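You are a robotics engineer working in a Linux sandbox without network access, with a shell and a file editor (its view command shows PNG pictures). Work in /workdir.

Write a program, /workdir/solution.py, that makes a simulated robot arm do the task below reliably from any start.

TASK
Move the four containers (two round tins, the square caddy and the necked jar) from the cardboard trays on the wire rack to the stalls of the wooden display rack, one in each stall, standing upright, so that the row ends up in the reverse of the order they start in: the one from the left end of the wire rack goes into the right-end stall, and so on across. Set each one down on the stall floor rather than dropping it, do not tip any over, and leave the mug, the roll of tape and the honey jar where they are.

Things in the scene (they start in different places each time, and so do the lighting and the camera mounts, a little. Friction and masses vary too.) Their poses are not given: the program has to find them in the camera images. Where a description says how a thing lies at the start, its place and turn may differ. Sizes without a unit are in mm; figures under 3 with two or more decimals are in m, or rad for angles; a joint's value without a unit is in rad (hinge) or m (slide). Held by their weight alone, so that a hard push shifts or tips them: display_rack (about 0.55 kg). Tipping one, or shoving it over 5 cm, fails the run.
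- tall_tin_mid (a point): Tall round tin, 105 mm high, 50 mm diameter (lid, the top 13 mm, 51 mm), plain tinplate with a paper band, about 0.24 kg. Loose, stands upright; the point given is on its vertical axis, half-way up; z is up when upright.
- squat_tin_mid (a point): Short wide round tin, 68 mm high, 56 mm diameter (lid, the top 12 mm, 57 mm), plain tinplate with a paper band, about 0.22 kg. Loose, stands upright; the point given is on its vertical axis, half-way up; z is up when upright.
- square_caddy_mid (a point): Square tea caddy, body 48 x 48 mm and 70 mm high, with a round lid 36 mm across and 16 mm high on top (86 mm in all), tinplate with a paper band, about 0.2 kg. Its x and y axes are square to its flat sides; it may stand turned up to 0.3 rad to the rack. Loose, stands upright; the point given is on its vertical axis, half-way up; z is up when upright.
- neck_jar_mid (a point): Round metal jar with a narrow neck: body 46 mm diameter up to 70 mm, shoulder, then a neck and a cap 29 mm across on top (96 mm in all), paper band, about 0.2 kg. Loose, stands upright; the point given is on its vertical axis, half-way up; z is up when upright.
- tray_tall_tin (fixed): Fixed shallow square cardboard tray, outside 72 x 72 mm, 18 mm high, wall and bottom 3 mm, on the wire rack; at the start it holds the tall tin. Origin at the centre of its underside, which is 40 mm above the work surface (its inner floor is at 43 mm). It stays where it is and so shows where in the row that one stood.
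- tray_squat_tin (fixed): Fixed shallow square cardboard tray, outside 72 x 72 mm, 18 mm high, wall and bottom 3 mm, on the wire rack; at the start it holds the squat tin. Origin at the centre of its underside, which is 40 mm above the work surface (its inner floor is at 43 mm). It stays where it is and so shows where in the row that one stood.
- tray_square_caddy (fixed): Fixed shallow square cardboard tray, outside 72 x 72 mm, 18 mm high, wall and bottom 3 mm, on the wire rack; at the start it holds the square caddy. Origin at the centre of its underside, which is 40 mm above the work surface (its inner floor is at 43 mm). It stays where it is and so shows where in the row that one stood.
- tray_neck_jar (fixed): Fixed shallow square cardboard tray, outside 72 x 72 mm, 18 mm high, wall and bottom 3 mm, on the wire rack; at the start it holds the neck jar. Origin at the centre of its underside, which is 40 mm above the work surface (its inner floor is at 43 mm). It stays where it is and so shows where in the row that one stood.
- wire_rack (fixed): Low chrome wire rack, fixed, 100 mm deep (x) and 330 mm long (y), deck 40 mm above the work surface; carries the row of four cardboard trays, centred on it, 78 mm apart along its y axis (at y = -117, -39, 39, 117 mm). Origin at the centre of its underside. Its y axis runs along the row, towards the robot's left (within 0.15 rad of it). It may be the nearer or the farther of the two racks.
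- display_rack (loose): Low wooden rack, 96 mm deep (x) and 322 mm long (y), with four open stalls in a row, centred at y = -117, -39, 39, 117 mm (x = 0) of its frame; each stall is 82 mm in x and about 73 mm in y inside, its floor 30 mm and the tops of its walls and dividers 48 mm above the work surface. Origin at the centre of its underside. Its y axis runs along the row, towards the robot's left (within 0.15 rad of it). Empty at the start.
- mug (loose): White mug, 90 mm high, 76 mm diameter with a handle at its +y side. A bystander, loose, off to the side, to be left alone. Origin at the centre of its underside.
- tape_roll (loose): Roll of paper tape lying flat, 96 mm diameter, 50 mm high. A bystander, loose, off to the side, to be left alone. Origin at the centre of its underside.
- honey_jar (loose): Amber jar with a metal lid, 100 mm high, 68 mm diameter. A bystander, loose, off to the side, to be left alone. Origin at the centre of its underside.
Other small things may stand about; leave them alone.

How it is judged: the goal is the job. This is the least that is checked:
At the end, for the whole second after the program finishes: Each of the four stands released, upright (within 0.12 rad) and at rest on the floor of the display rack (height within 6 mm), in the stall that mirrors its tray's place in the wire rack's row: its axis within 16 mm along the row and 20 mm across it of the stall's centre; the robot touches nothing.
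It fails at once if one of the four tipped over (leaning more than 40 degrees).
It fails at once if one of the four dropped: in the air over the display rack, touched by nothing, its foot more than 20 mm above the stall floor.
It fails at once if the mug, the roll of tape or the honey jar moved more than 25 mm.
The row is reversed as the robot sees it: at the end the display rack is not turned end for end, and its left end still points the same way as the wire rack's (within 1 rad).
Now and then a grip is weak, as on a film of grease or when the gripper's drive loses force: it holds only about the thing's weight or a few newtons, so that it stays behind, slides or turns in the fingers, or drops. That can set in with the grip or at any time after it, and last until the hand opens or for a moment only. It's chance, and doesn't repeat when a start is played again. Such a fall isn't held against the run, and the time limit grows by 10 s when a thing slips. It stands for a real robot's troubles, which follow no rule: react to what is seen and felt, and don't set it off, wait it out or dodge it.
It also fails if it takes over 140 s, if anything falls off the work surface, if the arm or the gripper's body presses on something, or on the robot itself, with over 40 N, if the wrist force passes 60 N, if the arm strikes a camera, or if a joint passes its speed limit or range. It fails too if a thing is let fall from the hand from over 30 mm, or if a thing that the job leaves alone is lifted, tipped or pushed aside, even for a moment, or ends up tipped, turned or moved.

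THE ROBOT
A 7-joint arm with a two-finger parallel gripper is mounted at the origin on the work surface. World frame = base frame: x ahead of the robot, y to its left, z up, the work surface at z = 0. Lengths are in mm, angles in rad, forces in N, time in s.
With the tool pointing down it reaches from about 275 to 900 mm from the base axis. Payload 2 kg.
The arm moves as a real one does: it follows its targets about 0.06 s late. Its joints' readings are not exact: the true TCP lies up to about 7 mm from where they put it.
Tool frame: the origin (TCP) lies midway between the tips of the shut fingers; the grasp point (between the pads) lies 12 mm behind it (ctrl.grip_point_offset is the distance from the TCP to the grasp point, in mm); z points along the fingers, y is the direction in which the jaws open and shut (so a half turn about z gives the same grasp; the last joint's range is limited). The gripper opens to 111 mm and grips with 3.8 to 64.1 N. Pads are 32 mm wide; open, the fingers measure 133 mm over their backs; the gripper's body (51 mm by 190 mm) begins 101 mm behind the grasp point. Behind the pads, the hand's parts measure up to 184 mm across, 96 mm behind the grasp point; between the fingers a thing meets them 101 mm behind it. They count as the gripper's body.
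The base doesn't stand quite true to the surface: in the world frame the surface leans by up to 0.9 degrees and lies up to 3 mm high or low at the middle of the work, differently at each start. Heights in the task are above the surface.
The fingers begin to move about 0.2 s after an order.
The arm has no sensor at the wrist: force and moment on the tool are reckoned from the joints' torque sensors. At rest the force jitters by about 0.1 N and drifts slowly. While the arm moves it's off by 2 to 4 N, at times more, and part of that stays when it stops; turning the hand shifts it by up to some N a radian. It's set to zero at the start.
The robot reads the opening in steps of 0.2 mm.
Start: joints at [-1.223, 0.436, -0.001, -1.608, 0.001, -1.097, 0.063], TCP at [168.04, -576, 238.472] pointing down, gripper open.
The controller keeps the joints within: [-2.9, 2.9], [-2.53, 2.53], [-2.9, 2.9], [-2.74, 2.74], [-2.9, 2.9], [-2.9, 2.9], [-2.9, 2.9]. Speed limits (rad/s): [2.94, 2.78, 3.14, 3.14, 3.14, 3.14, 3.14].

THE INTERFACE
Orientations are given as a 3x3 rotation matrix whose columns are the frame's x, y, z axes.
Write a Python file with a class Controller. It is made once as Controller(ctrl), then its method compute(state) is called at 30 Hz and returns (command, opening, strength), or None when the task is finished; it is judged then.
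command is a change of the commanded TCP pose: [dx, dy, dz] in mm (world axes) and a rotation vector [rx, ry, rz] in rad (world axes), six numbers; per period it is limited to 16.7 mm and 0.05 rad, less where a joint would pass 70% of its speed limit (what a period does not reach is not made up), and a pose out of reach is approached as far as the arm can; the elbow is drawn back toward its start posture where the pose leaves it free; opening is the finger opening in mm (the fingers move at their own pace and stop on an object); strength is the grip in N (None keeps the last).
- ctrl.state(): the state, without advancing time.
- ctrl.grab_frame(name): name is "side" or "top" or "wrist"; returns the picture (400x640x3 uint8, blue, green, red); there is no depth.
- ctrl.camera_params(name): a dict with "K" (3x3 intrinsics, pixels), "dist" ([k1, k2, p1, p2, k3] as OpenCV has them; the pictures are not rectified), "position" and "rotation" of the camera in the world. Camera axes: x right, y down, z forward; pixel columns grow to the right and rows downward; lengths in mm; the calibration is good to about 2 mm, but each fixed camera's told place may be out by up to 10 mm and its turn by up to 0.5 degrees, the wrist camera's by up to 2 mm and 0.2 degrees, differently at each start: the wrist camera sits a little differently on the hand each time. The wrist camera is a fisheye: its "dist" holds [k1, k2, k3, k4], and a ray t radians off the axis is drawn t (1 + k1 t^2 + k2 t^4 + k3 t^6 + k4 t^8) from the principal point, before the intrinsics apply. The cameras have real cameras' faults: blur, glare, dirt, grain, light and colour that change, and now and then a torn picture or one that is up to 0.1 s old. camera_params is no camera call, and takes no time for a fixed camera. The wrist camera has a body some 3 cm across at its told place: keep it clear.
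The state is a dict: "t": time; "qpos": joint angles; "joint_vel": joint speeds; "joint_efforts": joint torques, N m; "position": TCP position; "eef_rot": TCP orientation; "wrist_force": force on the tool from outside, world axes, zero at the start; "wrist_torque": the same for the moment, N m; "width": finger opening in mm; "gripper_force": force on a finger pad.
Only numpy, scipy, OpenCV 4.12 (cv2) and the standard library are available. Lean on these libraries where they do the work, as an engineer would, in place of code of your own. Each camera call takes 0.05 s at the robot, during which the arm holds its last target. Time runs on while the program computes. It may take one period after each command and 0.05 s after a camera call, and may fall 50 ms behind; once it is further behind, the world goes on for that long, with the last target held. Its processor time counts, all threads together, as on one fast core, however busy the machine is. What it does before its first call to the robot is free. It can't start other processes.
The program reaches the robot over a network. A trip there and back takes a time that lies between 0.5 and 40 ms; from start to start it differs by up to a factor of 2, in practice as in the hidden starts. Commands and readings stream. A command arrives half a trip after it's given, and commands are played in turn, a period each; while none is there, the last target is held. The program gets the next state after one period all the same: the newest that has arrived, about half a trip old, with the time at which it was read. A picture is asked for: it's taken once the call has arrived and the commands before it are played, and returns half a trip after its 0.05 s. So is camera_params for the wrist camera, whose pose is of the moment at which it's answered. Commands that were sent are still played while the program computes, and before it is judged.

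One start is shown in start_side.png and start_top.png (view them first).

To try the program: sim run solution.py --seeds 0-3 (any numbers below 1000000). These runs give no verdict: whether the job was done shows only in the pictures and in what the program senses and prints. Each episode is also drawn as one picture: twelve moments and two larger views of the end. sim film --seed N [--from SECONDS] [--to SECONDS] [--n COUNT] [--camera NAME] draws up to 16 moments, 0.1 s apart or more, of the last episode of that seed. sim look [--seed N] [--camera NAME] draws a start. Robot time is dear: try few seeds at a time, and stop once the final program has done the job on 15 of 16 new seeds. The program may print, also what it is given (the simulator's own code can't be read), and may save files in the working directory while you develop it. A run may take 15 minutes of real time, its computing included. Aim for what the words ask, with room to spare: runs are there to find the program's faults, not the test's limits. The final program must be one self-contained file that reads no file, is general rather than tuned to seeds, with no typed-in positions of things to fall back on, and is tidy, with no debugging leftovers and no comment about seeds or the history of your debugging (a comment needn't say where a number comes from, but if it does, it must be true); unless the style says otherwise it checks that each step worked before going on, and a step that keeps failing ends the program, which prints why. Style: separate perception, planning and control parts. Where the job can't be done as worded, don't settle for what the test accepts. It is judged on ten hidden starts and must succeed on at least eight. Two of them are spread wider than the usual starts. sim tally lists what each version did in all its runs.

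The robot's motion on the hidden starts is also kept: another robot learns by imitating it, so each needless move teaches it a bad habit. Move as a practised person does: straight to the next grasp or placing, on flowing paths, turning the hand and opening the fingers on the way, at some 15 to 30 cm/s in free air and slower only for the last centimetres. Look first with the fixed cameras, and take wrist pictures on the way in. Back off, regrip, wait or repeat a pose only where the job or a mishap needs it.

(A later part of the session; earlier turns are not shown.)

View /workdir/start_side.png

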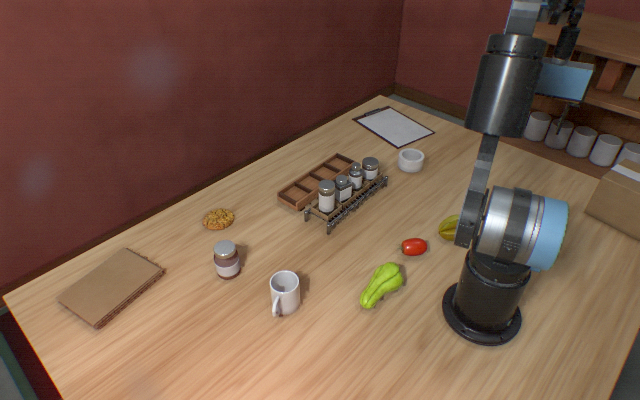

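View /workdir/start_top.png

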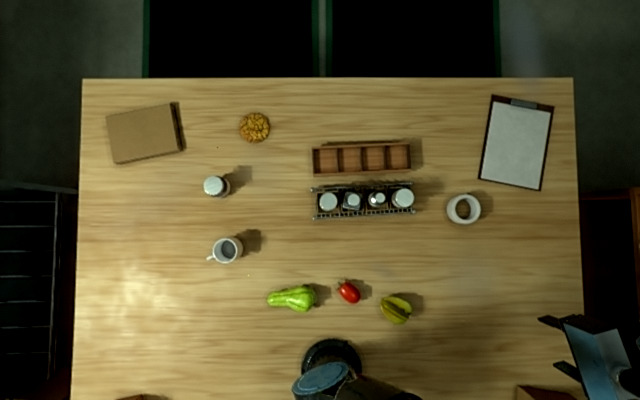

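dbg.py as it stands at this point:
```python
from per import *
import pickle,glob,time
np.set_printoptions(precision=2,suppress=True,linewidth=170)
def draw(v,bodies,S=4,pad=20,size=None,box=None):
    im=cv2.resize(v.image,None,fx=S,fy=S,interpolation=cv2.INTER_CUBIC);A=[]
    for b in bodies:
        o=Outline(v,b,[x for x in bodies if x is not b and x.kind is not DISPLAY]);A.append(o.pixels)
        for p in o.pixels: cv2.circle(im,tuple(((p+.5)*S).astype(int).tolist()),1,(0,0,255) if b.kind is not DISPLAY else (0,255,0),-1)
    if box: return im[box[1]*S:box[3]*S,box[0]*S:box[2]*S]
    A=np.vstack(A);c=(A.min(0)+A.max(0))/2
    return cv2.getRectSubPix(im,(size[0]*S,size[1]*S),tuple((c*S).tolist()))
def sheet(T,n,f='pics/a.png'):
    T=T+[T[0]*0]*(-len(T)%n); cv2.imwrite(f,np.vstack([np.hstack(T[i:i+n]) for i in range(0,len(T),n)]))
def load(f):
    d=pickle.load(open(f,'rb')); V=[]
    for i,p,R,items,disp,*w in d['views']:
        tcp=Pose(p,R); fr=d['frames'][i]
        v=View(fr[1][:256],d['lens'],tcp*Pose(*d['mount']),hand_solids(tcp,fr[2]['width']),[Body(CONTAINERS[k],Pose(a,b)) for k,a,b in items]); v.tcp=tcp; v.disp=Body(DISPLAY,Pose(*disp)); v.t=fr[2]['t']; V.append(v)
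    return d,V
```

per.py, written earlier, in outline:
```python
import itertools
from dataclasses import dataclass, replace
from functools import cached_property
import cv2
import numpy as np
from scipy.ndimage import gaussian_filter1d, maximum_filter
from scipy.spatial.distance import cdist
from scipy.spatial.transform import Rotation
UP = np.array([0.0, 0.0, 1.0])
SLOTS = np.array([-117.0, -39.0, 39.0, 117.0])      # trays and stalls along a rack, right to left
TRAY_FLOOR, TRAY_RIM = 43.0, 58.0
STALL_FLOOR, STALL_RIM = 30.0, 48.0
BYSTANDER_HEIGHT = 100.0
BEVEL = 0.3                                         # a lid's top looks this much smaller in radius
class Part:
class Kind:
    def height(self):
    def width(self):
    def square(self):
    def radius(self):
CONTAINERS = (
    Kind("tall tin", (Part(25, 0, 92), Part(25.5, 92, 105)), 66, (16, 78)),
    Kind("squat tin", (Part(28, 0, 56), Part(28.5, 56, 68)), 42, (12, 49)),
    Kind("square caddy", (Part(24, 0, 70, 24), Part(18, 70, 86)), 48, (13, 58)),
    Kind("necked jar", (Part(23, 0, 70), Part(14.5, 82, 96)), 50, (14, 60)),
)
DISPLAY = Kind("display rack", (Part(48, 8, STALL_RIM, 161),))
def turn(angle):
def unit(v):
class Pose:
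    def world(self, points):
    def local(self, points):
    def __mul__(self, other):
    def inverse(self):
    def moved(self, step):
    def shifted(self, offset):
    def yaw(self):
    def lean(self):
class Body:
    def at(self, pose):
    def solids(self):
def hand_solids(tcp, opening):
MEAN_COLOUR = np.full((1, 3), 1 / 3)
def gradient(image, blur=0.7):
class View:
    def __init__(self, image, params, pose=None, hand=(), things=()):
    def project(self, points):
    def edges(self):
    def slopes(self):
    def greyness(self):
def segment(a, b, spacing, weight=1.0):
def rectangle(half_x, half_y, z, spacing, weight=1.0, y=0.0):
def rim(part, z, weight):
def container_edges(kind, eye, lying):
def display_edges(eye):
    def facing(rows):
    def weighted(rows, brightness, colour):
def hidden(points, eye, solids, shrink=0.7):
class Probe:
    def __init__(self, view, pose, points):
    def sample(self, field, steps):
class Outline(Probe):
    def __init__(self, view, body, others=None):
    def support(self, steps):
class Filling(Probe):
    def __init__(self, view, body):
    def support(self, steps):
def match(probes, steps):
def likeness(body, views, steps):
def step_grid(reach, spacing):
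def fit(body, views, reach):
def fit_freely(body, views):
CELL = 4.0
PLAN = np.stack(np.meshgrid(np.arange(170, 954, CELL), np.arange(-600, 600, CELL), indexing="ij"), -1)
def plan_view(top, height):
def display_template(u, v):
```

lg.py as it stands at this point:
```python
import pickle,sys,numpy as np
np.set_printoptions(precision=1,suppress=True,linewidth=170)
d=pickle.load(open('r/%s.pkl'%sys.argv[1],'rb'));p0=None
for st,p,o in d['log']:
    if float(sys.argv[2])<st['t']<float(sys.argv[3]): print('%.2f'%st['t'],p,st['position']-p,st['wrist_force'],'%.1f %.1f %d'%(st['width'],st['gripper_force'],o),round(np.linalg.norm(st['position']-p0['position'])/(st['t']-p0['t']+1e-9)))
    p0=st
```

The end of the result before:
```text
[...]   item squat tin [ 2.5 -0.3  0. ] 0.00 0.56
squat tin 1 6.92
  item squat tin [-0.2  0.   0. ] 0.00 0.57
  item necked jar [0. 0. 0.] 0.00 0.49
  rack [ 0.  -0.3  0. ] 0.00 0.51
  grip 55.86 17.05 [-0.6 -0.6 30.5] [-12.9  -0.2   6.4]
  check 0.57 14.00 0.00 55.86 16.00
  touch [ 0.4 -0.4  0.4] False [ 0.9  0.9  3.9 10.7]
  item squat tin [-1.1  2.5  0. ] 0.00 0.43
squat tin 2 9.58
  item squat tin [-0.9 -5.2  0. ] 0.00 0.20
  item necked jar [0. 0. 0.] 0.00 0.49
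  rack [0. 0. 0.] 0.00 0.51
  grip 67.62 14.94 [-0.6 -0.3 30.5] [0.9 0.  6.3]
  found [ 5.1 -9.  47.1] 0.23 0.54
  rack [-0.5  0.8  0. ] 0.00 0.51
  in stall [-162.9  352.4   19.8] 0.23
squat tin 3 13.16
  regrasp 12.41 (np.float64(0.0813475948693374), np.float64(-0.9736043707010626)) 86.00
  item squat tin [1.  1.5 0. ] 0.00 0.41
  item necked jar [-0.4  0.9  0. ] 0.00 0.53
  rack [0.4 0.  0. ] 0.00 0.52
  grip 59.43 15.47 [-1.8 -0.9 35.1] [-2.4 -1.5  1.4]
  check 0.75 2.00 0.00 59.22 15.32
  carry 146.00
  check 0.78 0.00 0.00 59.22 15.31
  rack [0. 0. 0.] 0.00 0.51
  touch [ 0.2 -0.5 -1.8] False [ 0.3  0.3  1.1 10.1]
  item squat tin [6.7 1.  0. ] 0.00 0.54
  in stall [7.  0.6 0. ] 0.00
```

```bash
cd /workdir; cp old/15448556.pkl r/; cat > v11.py <<'E'
from dbg import *
import per
d,V=load('r/15638481.pkl')
sheet([cv2.resize(v.image[165:250,265:350],None,fx=4,fy=4,interpolation=cv2.INTER_CUBIC) for v in V[1:11]],5,'pics/b.png')
d,V=load('r/15448556.pkl'); V=V[3:5]; it=V[0].things[3]
for v in V: v.things=v.things[:3]
c=np.r_[it.pose.world(it.kind.height/2*UP)[:2],d['views'][3][5][2]]
by=np.array([c+[-13+a,-215+b,0] for a,b in itertools.product((-30,0,30),repeat=2)])
print(grey_spots(V[1],c,by)-c)
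ff=per.fit_freely;T=[]
def f(b,v):
    r=ff(b,v); print(b.pose.p-c,b.pose.R[:,2],'->',r[0].pose.p-c,r[0].pose.R[:,2],r[1]); T.append(draw(v[1],[r[0]],3,size=(80,80)));return r
per.fit_freely=f
search(it.kind,V,c,by); sheet(T,6)
E
python3 v11.py; python3 lg.py 15638481 6.9 9.7 | awk 'NR%2'
```

View /workdir/pics/a.png

View /workdir/pics/b.png

```text
[[ -72.   92.    0.]
 [-220.  220.    0.]
 [  56.  -96.    0.]]
[-54.74  81.85   0.  ] [0. 0. 1.] -> [-47.73  88.39 -33.59] [ 0.04 -0.18  0.98] 0.360441872119798
[-52.08  73.96  40.  ] [0. 0. 1.] -> [-50.14  82.99 -19.06] [ 0.13 -0.15  0.98] 0.3307444920202371
[-186.45  189.35    0.  ] [0. 0. 1.] -> [-191.5   209.08  -32.25] [-0.28 -0.1   0.95] 0.1706460368726605
[-165.15  173.95   40.  ] [0. 0. 1.] -> [-129.19  189.74   73.08] [-0.55 -0.38  0.74] 0.29895532674476843
[-56.98  84.09   2.06] [ 0.24 -0.24  0.94] -> [-62.44  89.16 -29.55] [ 0.27 -0.19  0.94] 0.40242116023829505
[-37.08  78.85   2.06] [-0.34  0.    0.94] -> [-49.38  86.8  -34.62] [ 0.06 -0.15  0.99] 0.36816455330154946
[-48.74  96.5    2.06] [-0.   -0.34  0.94] -> [-40.59  79.69 -30.86] [-0.08 -0.04  1.  ] 0.3749595445909562
[-78.4   81.85   2.06] [0.34 0.   0.94] -> [-62.08  89.32 -29.9 ] [ 0.26 -0.2   0.95] 0.4043418333023103
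[-31.69  68.58  28.  ] [-0.87  0.5   0.  ] -> [-26.29  67.67  19.03] [-0.86  0.45  0.23] 0.3340223462501678
[-90.58 102.58  28.  ] [ 0.87 -0.5   0.  ] -> [-90.39 104.08  24.71] [ 0.86 -0.51  0.01] 0.3071888878000444
[-133.9   194.71   68.  ] [-1.  0.  0.] -> [-113.16  173.17  118.14] [-0.93  0.14 -0.35] 0.2183301730191251
[-201.9   194.71   68.  ] [1. 0. 0.] -> [-175.46  181.13   94.84] [ 0.93 -0.1   0.34] 0.21970339606329645
6.96 [473.   95.5  79.8] [-0.5 -0.5  1.1] [0.3 1.2 2.6] 85.0 0.0 86 3
7.03 [473.5  95.4  77.6] [-0.9 -0.2  3.1] [0.2 0.9 3.1] 85.9 0.0 86 4
7.09 [474.3  95.1  74.6] [-1.6 -0.   5.4] [0.4 0.9 3.2] 85.9 0.0 86 18
7.16 [474.9  94.9  72.4] [-1.  -0.   5.4] [ 0.4 -0.8  3.3] 85.9 0.0 86 42
7.22 [475.1  94.9  71.6] [-0.5 -0.3  2.8] [-0.2 -1.   3.4] 86.1 0.0 86 53
7.29 [475.1  94.9  71.5] [-0.7 -0.7  0. ] [-0.3 -0.7  2.4] 86.1 0.0 0 40
7.36 [475.1  94.9  71.5] [-0.9 -0.9 -1.2] [-1.  -0.1  2.3] 86.1 0.0 0 13
7.50 [475.1  94.9  71.5] [-0.5 -0.7 -0.7] [-1.2 -0.1  2.5] 86.1 0.0 0 6
7.57 [475.1  94.9  71.5] [-0.3 -0.5 -0.4] [-1.4  0.   2.5] 79.8 0.0 0 6
7.63 [475.1  94.9  71.5] [-0.2 -0.3 -0.1] [-1.2  0.2  2.5] 63.6 0.0 0 6
7.70 [475.1  94.9  72.7] [-0.8 -0.5 -1.2] [-2.5  0.3  1. ] 55.9 16.0 0 4
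7.77 [475.1  94.9  75.8] [-0.9 -0.5 -4.1] [-2.6  0.1 -1.9] 55.9 16.0 0 2
7.83 [475.1  94.9  81.6] [-0.9 -0.5 -8.9] [-1.6 -0.  -2.4] 55.9 16.0 0 22
7.90 [475.1  94.9  88.8] [ -0.9  -0.6 -12.6] [-0.9  0.4 -3.6] 55.9 16.0 0 63
7.97 [475.1  94.9  95.5] [ -0.8  -0.7 -12.9] [-2.5  0.9 -5.1] 55.9 16.0 0 107
8.03 [475.1  94.9 102. ] [ -0.   -0.5 -11.1] [-1.8 -0.2 -3.5] 55.9 16.0 0 130
8.18 [475.1  94.9 103.4] [2.9 0.2 1.7] [ 0.2 -0.7 -0.7] 55.9 16.0 0 52
8.24 [475.1  94.9 103.2] [2.1 0.2 2.5] [ 0.1 -0.  -1.3] 55.9 16.0 0 22
8.31 [475.1  94.9 102.5] [ 0.8 -0.1  2.8] [ 0.4  0.4 -0.8] 55.9 16.0 0 18
8.38 [475.1  94.9 101.2] [ 0.2 -0.4  3.2] [ 0.4 -0.4 -0.6] 55.9 16.0 0 20
8.44 [475.1  94.9  98.8] [ 0.1 -0.5  4.1] [-0.2 -0.9 -0.4] 55.9 16.0 0 21
8.51 [475.1  94.9  95.9] [ 0.7 -0.3  5.3] [ 0.1 -0.5  0.4] 55.9 16.0 0 31
8.57 [475.1  94.9  93.2] [ 1.  -0.2  5.4] [0.1 0.  0.7] 55.9 16.0 0 42
8.64 [475.1  94.9  91.3] [ 0.7 -0.2  4.2] [-0.6 -0.1  0.2] 55.9 16.0 0 49
8.71 [475.1  94.9  90. ] [ 0.  -0.4  2.4] [-1.1  0.4 -0.7] 55.9 16.0 0 45
8.78 [475.1  94.9  89. ] [-0.3 -0.6  1.3] [ 0.2 -0.2  0. ] 55.9 16.0 0 29
8.84 [475.1  94.9  88. ] [-0.3 -0.6  1.1] [-0.4  0.2  0.3] 55.9 16.0 0 13
8.91 [475.1  94.9  87. ] [-0.  -0.5  1.6] [-0.4  0.5  0.3] 55.9 16.0 0 9
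8.97 [475.1  94.9  86. ] [ 0.3 -0.4  2. ] [-0.4  0.1  0.3] 55.9 16.0 0 10
9.04 [475.1  94.9  85. ] [ 0.4 -0.4  2.3] [-0.6 -0.2  0.9] 55.9 16.0 0 13
9.11 [475.1  94.9  84. ] [ 0.3 -0.4  2.3] [-0.7 -0.2  3.9] 55.9 16.0 0 15
9.18 [475.1  94.9  85.8] [ 0.4 -0.4 -0.4] [-2.5  0.9 17. ] 55.9 16.0 86 11
9.24 [475.1  94.9  85.8] [ 0.4 -0.5 -0.5] [-1.3  0.3 10.6] 55.9 16.0 86 3
9.31 [475.1  94.9  85.8] [ 0.3 -0.5 -0.2] [-0.7  0.1  8.5] 55.9 16.0 86 3
9.38 [475.1  94.9  85.8] [ 0.3 -0.5 -0.2] [-0.7  0.2  7.7] 55.9 16.0 86 1
9.44 [475.1  94.9  85.8] [ 0.1 -0.5 -0.1] [-0.6 -0.3  2.3] 60.5 0.4 86 7
9.51 [475.1  94.9  85.4] [-0.3 -0.6  0.3] [-0.3 -0.4  2.2] 75.6 0.4 86 5
9.65 [474.9  95.3  83.6] [-0.4 -1.   2.2] [-0.4  0.1  1.6] 85.5 0.4 86 1
```

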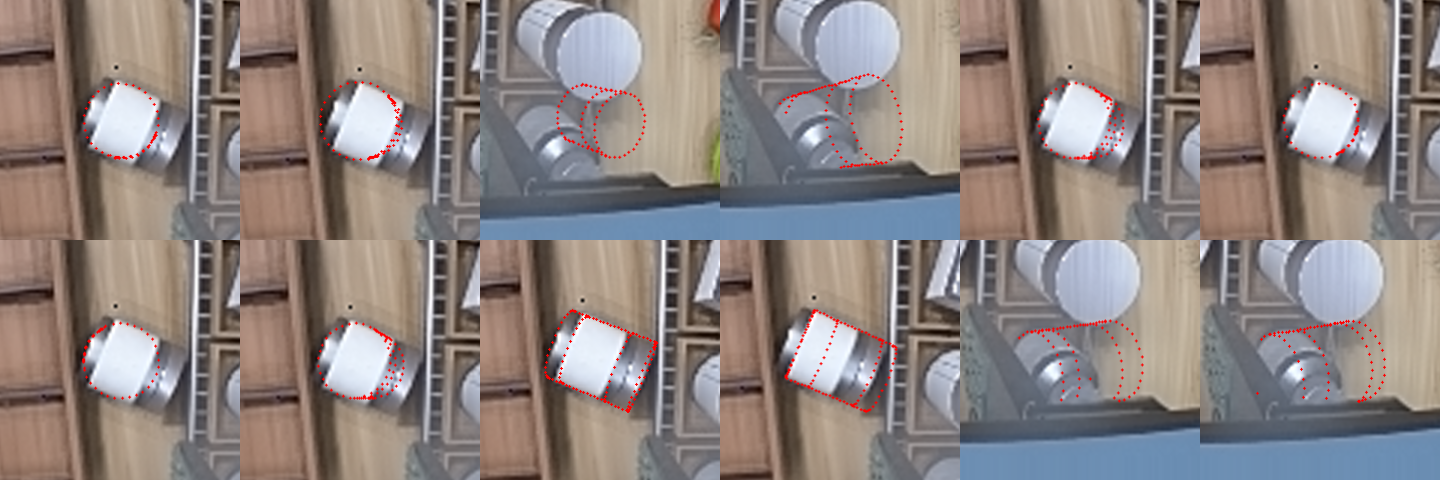

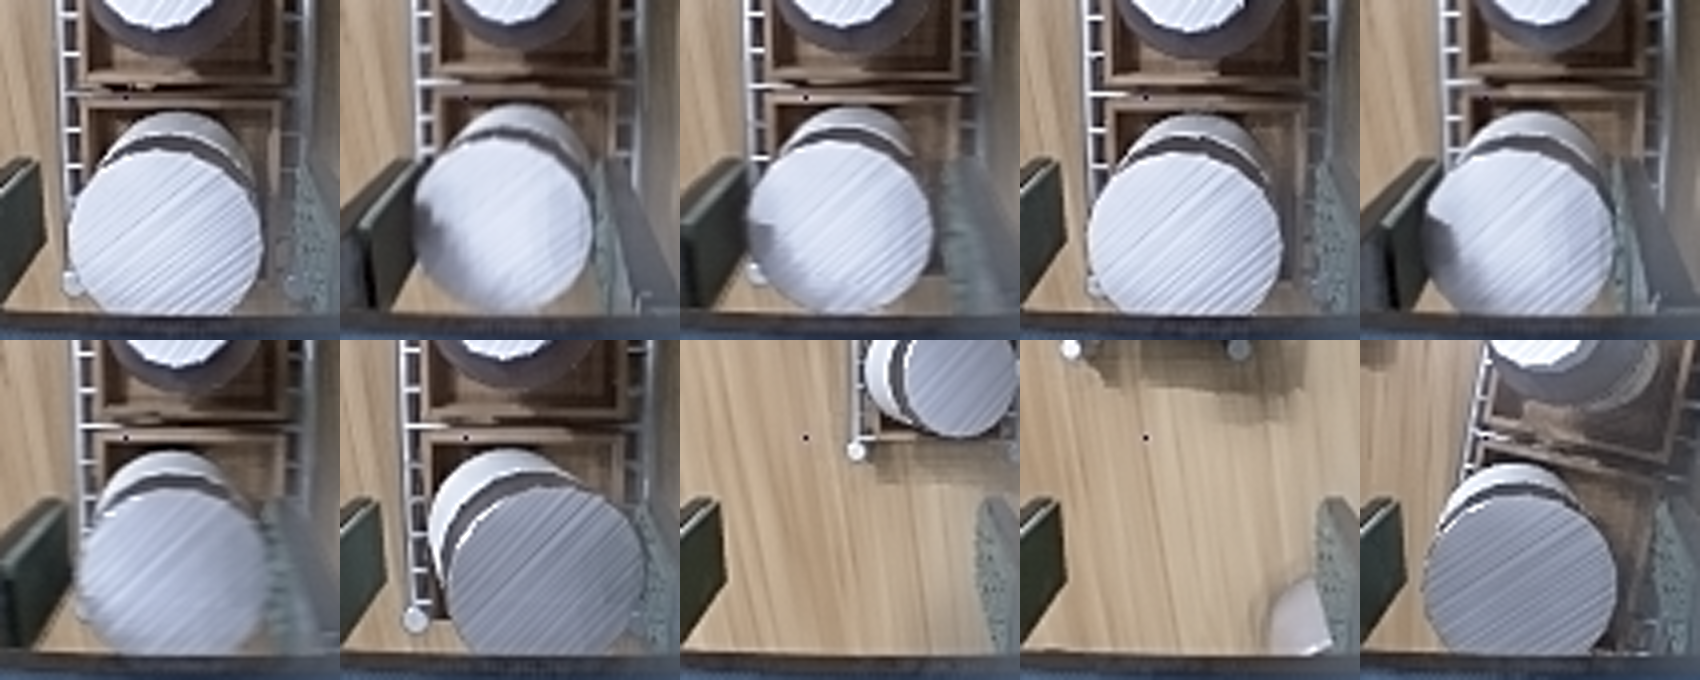

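```bash
cd /workdir; cat > v12.py <<'E'
from dbg import *
import per
def mk(mode):
    def sample(view,pixels):
        p=pixels.astype(np.float32); n=len(p)
        e=unit(cv2.remap(view.edges,p,None,cv2.INTER_LINEAR).reshape(n,-1)); s=cv2.remap(view.slopes,p,None,cv2.INTER_LINEAR)
        l=unit(s[...,:2].reshape(n,-1))
        return e if mode==0 else l if mode==1 else np.c_[e,l]/2**.5
    return staticmethod(sample)
for f in sorted(glob.glob('old/15*.pkl')+glob.glob('r/156*.pkl')):
    d,V=load(f); ref=None
    W=[d['frames'][v[0]][2]['width'] for v in d['views']]; O=[min(d['log'],key=lambda l:abs(l[0]['t']-v.t))[2] for v in V]
    for j,v in enumerate(V):
        idx=int(np.argmin([np.linalg.norm(v.tcp.p[:2]-b.pose.p[:2]) for b in v.things]))
        if O[j]==0 and j and W[j-1]>60:
            if j+1<len(V) and W[j]>59:
                it,q=fit(v.things[idx],[v],[4,4,0,0,0,.2*v.things[idx].kind.square]); h=v.tcp.inverse()*it.pose; h=Pose(h.p*[1,0,1],h.R)
                for k in (1,2):
                    if j+k>=len(V) or not 40<W[j+k]<58 or O[j+k]!=0: break
                    R=[]
                    for m in range(3):
                        Imprint.sample=mk(m); im=Imprint(v,it); r=im.compare(V[j+k],V[j+k].tcp,h,11.5); R.append((r[0],r[2],r[3]))
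                    if any(abs(r[1])>3 or r[2]!=0 or r[0]<.6 for r in R): print(f,j+k,it.kind.name[:5],W[j+k],' | '.join('%.2f %3d %4.1f'%r for r in R))
                    else: print('.',end='')
E
python3 v12.py
```

```text
........old/15061046.pkl 2 tall  49.77 0.81   4  0.0 | 0.74   2  0.0 | 0.77   2  0.0
old/15061046.pkl 3 tall  49.77 0.73   4  0.0 | 0.74   2  0.0 | 0.73   4  0.0
....................old/15069013.pkl 14 tall  49.77 0.69  10  0.0 | 0.76  10  0.0 | 0.73  10  0.0
old/15069013.pkl 15 tall  49.77 0.63  16  0.0 | 0.64   8  0.0 | 0.63  10  0.0
old/15115863.pkl 2 squar 47.879999999999995 0.67   2  0.0 | 0.68   4  0.0 | 0.67   4  0.0
old/15115863.pkl 3 squar 47.879999999999995 0.67   2  0.0 | 0.55   4  0.0 | 0.60   4  0.0
.....old/15115863.pkl 15 squat 55.650000000000006 0.57   2  0.0 | 0.57  -6  0.0 | 0.55  -4  0.0
..old/15122441.pkl 6 necke 45.57 0.73   2  0.0 | 0.80   4  0.0 | 0.77   4  0.0
old/15122441.pkl 7 necke 45.57 0.73   2  0.0 | 0.75   4  0.0 | 0.74   4  0.0
............old/15127447.pkl 2 squar 48.09 0.67   2  0.0 | 0.53  -8 -0.1 | 0.58  -6 -0.1
old/15127447.pkl 3 squar 48.09 0.62   2  0.0 | 0.56  -8 -0.1 | 0.58  -6 -0.1
.old/15127447.pkl 7 tall  49.77 0.62   4  0.0 | 0.64   2  0.0 | 0.63   2  0.0
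..old/15127447.pkl 14 necke 45.36000000000001 0.64   0  0.0 | 0.60   0  0.0 | 0.62   0  0.0
old/15127447.pkl 15 necke 45.36000000000001 0.59   0  0.0 | 0.54   0  0.0 | 0.57   0  0.0
old/15272312.pkl 2 squat 55.86 0.81   6  0.0 | 0.85   6  0.0 | 0.83   6  0.0
old/15272312.pkl 3 squat 56.49 0.74  20  0.2 | 0.81  20  0.2 | 0.77  20  0.2
.old/15273411.pkl 2 necke 45.36000000000001 0.81   2  0.0 | 0.80   4  0.0 | 0.80   2  0.0
old/15281235.pkl 2 necke 45.57 0.81   4  0.0 | 0.81   4  0.0 | 0.81   4  0.0
..old/15294235.pkl 2 squat 55.86 0.58  14  0.0 | 0.39   2  0.0 | 0.48   2  0.0
old/15294235.pkl 3 squat 56.49 0.62  22  0.0 | 0.42  10  0.0 | 0.50  10  0.0
.old/15295075.pkl 3 tall  51.03 0.59  20  0.0 | 0.56  24  0.0 | 0.57  22  0.0
old/15448556.pkl 2 squat 55.86 0.59   6  0.0 | 0.39   4  0.0 | 0.49   6  0.0
..old/15461299.pkl 2 necke 45.57 0.82   2  0.0 | 0.83   4  0.0 | 0.82   4  0.0
old/15461299.pkl 6 necke 45.57 0.82   6  0.0 | 0.81   6  0.0 | 0.81   6  0.0
old/15461299.pkl 7 necke 45.57 0.80   6  0.0 | 0.79   6  0.0 | 0.79   6  0.0
old/15472333.pkl 2 necke 45.36000000000001 0.80   2  0.0 | 0.82   4  0.0 | 0.81   2  0.0
old/15472333.pkl 6 necke 45.78 0.60   0  0.0 | 0.62   0  0.0 | 0.61   0  0.0
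old/15472333.pkl 7 necke 45.78 0.55   0  0.0 | 0.46   0  0.0 | 0.51   0  0.0
..r/15617450.pkl 2 necke 46.830000000000005 0.66  32  0.0 | 0.75  32  0.0 | 0.70  32  0.0
r/15617450.pkl 5 necke 45.36000000000001 0.78   4  0.0 | 0.80   4  0.0 | 0.79   4  0.0
r/15617450.pkl 6 necke 45.36000000000001 0.77   4  0.0 | 0.69   4  0.0 | 0.73   4  0.0
r/15620078.pkl 2 tall  51.45 0.77  22  0.0 | 0.69  20  0.0 | 0.72  22  0.0
r/15620078.pkl 5 tall  49.77 0.70   4  0.0 | 0.72   2  0.0 | 0.71   2  0.0
r/15620078.pkl 6 tall  49.77 0.68   4  0.0 | 0.72   2  0.0 | 0.70   2  0.0
r/15625135.pkl 2 necke 47.04 0.65  24  0.0 | 0.71  26  0.0 | 0.68  26  0.0
r/15625135.pkl 5 necke 45.36000000000001 0.82   8  0.0 | 0.81   8  0.0 | 0.81   8  0.0
r/15625135.pkl 6 necke 45.36000000000001 0.78   8  0.0 | 0.78   8  0.0 | 0.78   8  0.0
r/15638481.pkl 2 squat 57.33 0.62  24  0.0 | 0.42  12  0.0 | 0.51  14  0.0
r/15638481.pkl 5 squat 55.86 0.56  16  0.0 | 0.39   2 -0.4 | 0.46   0 -0.4
```

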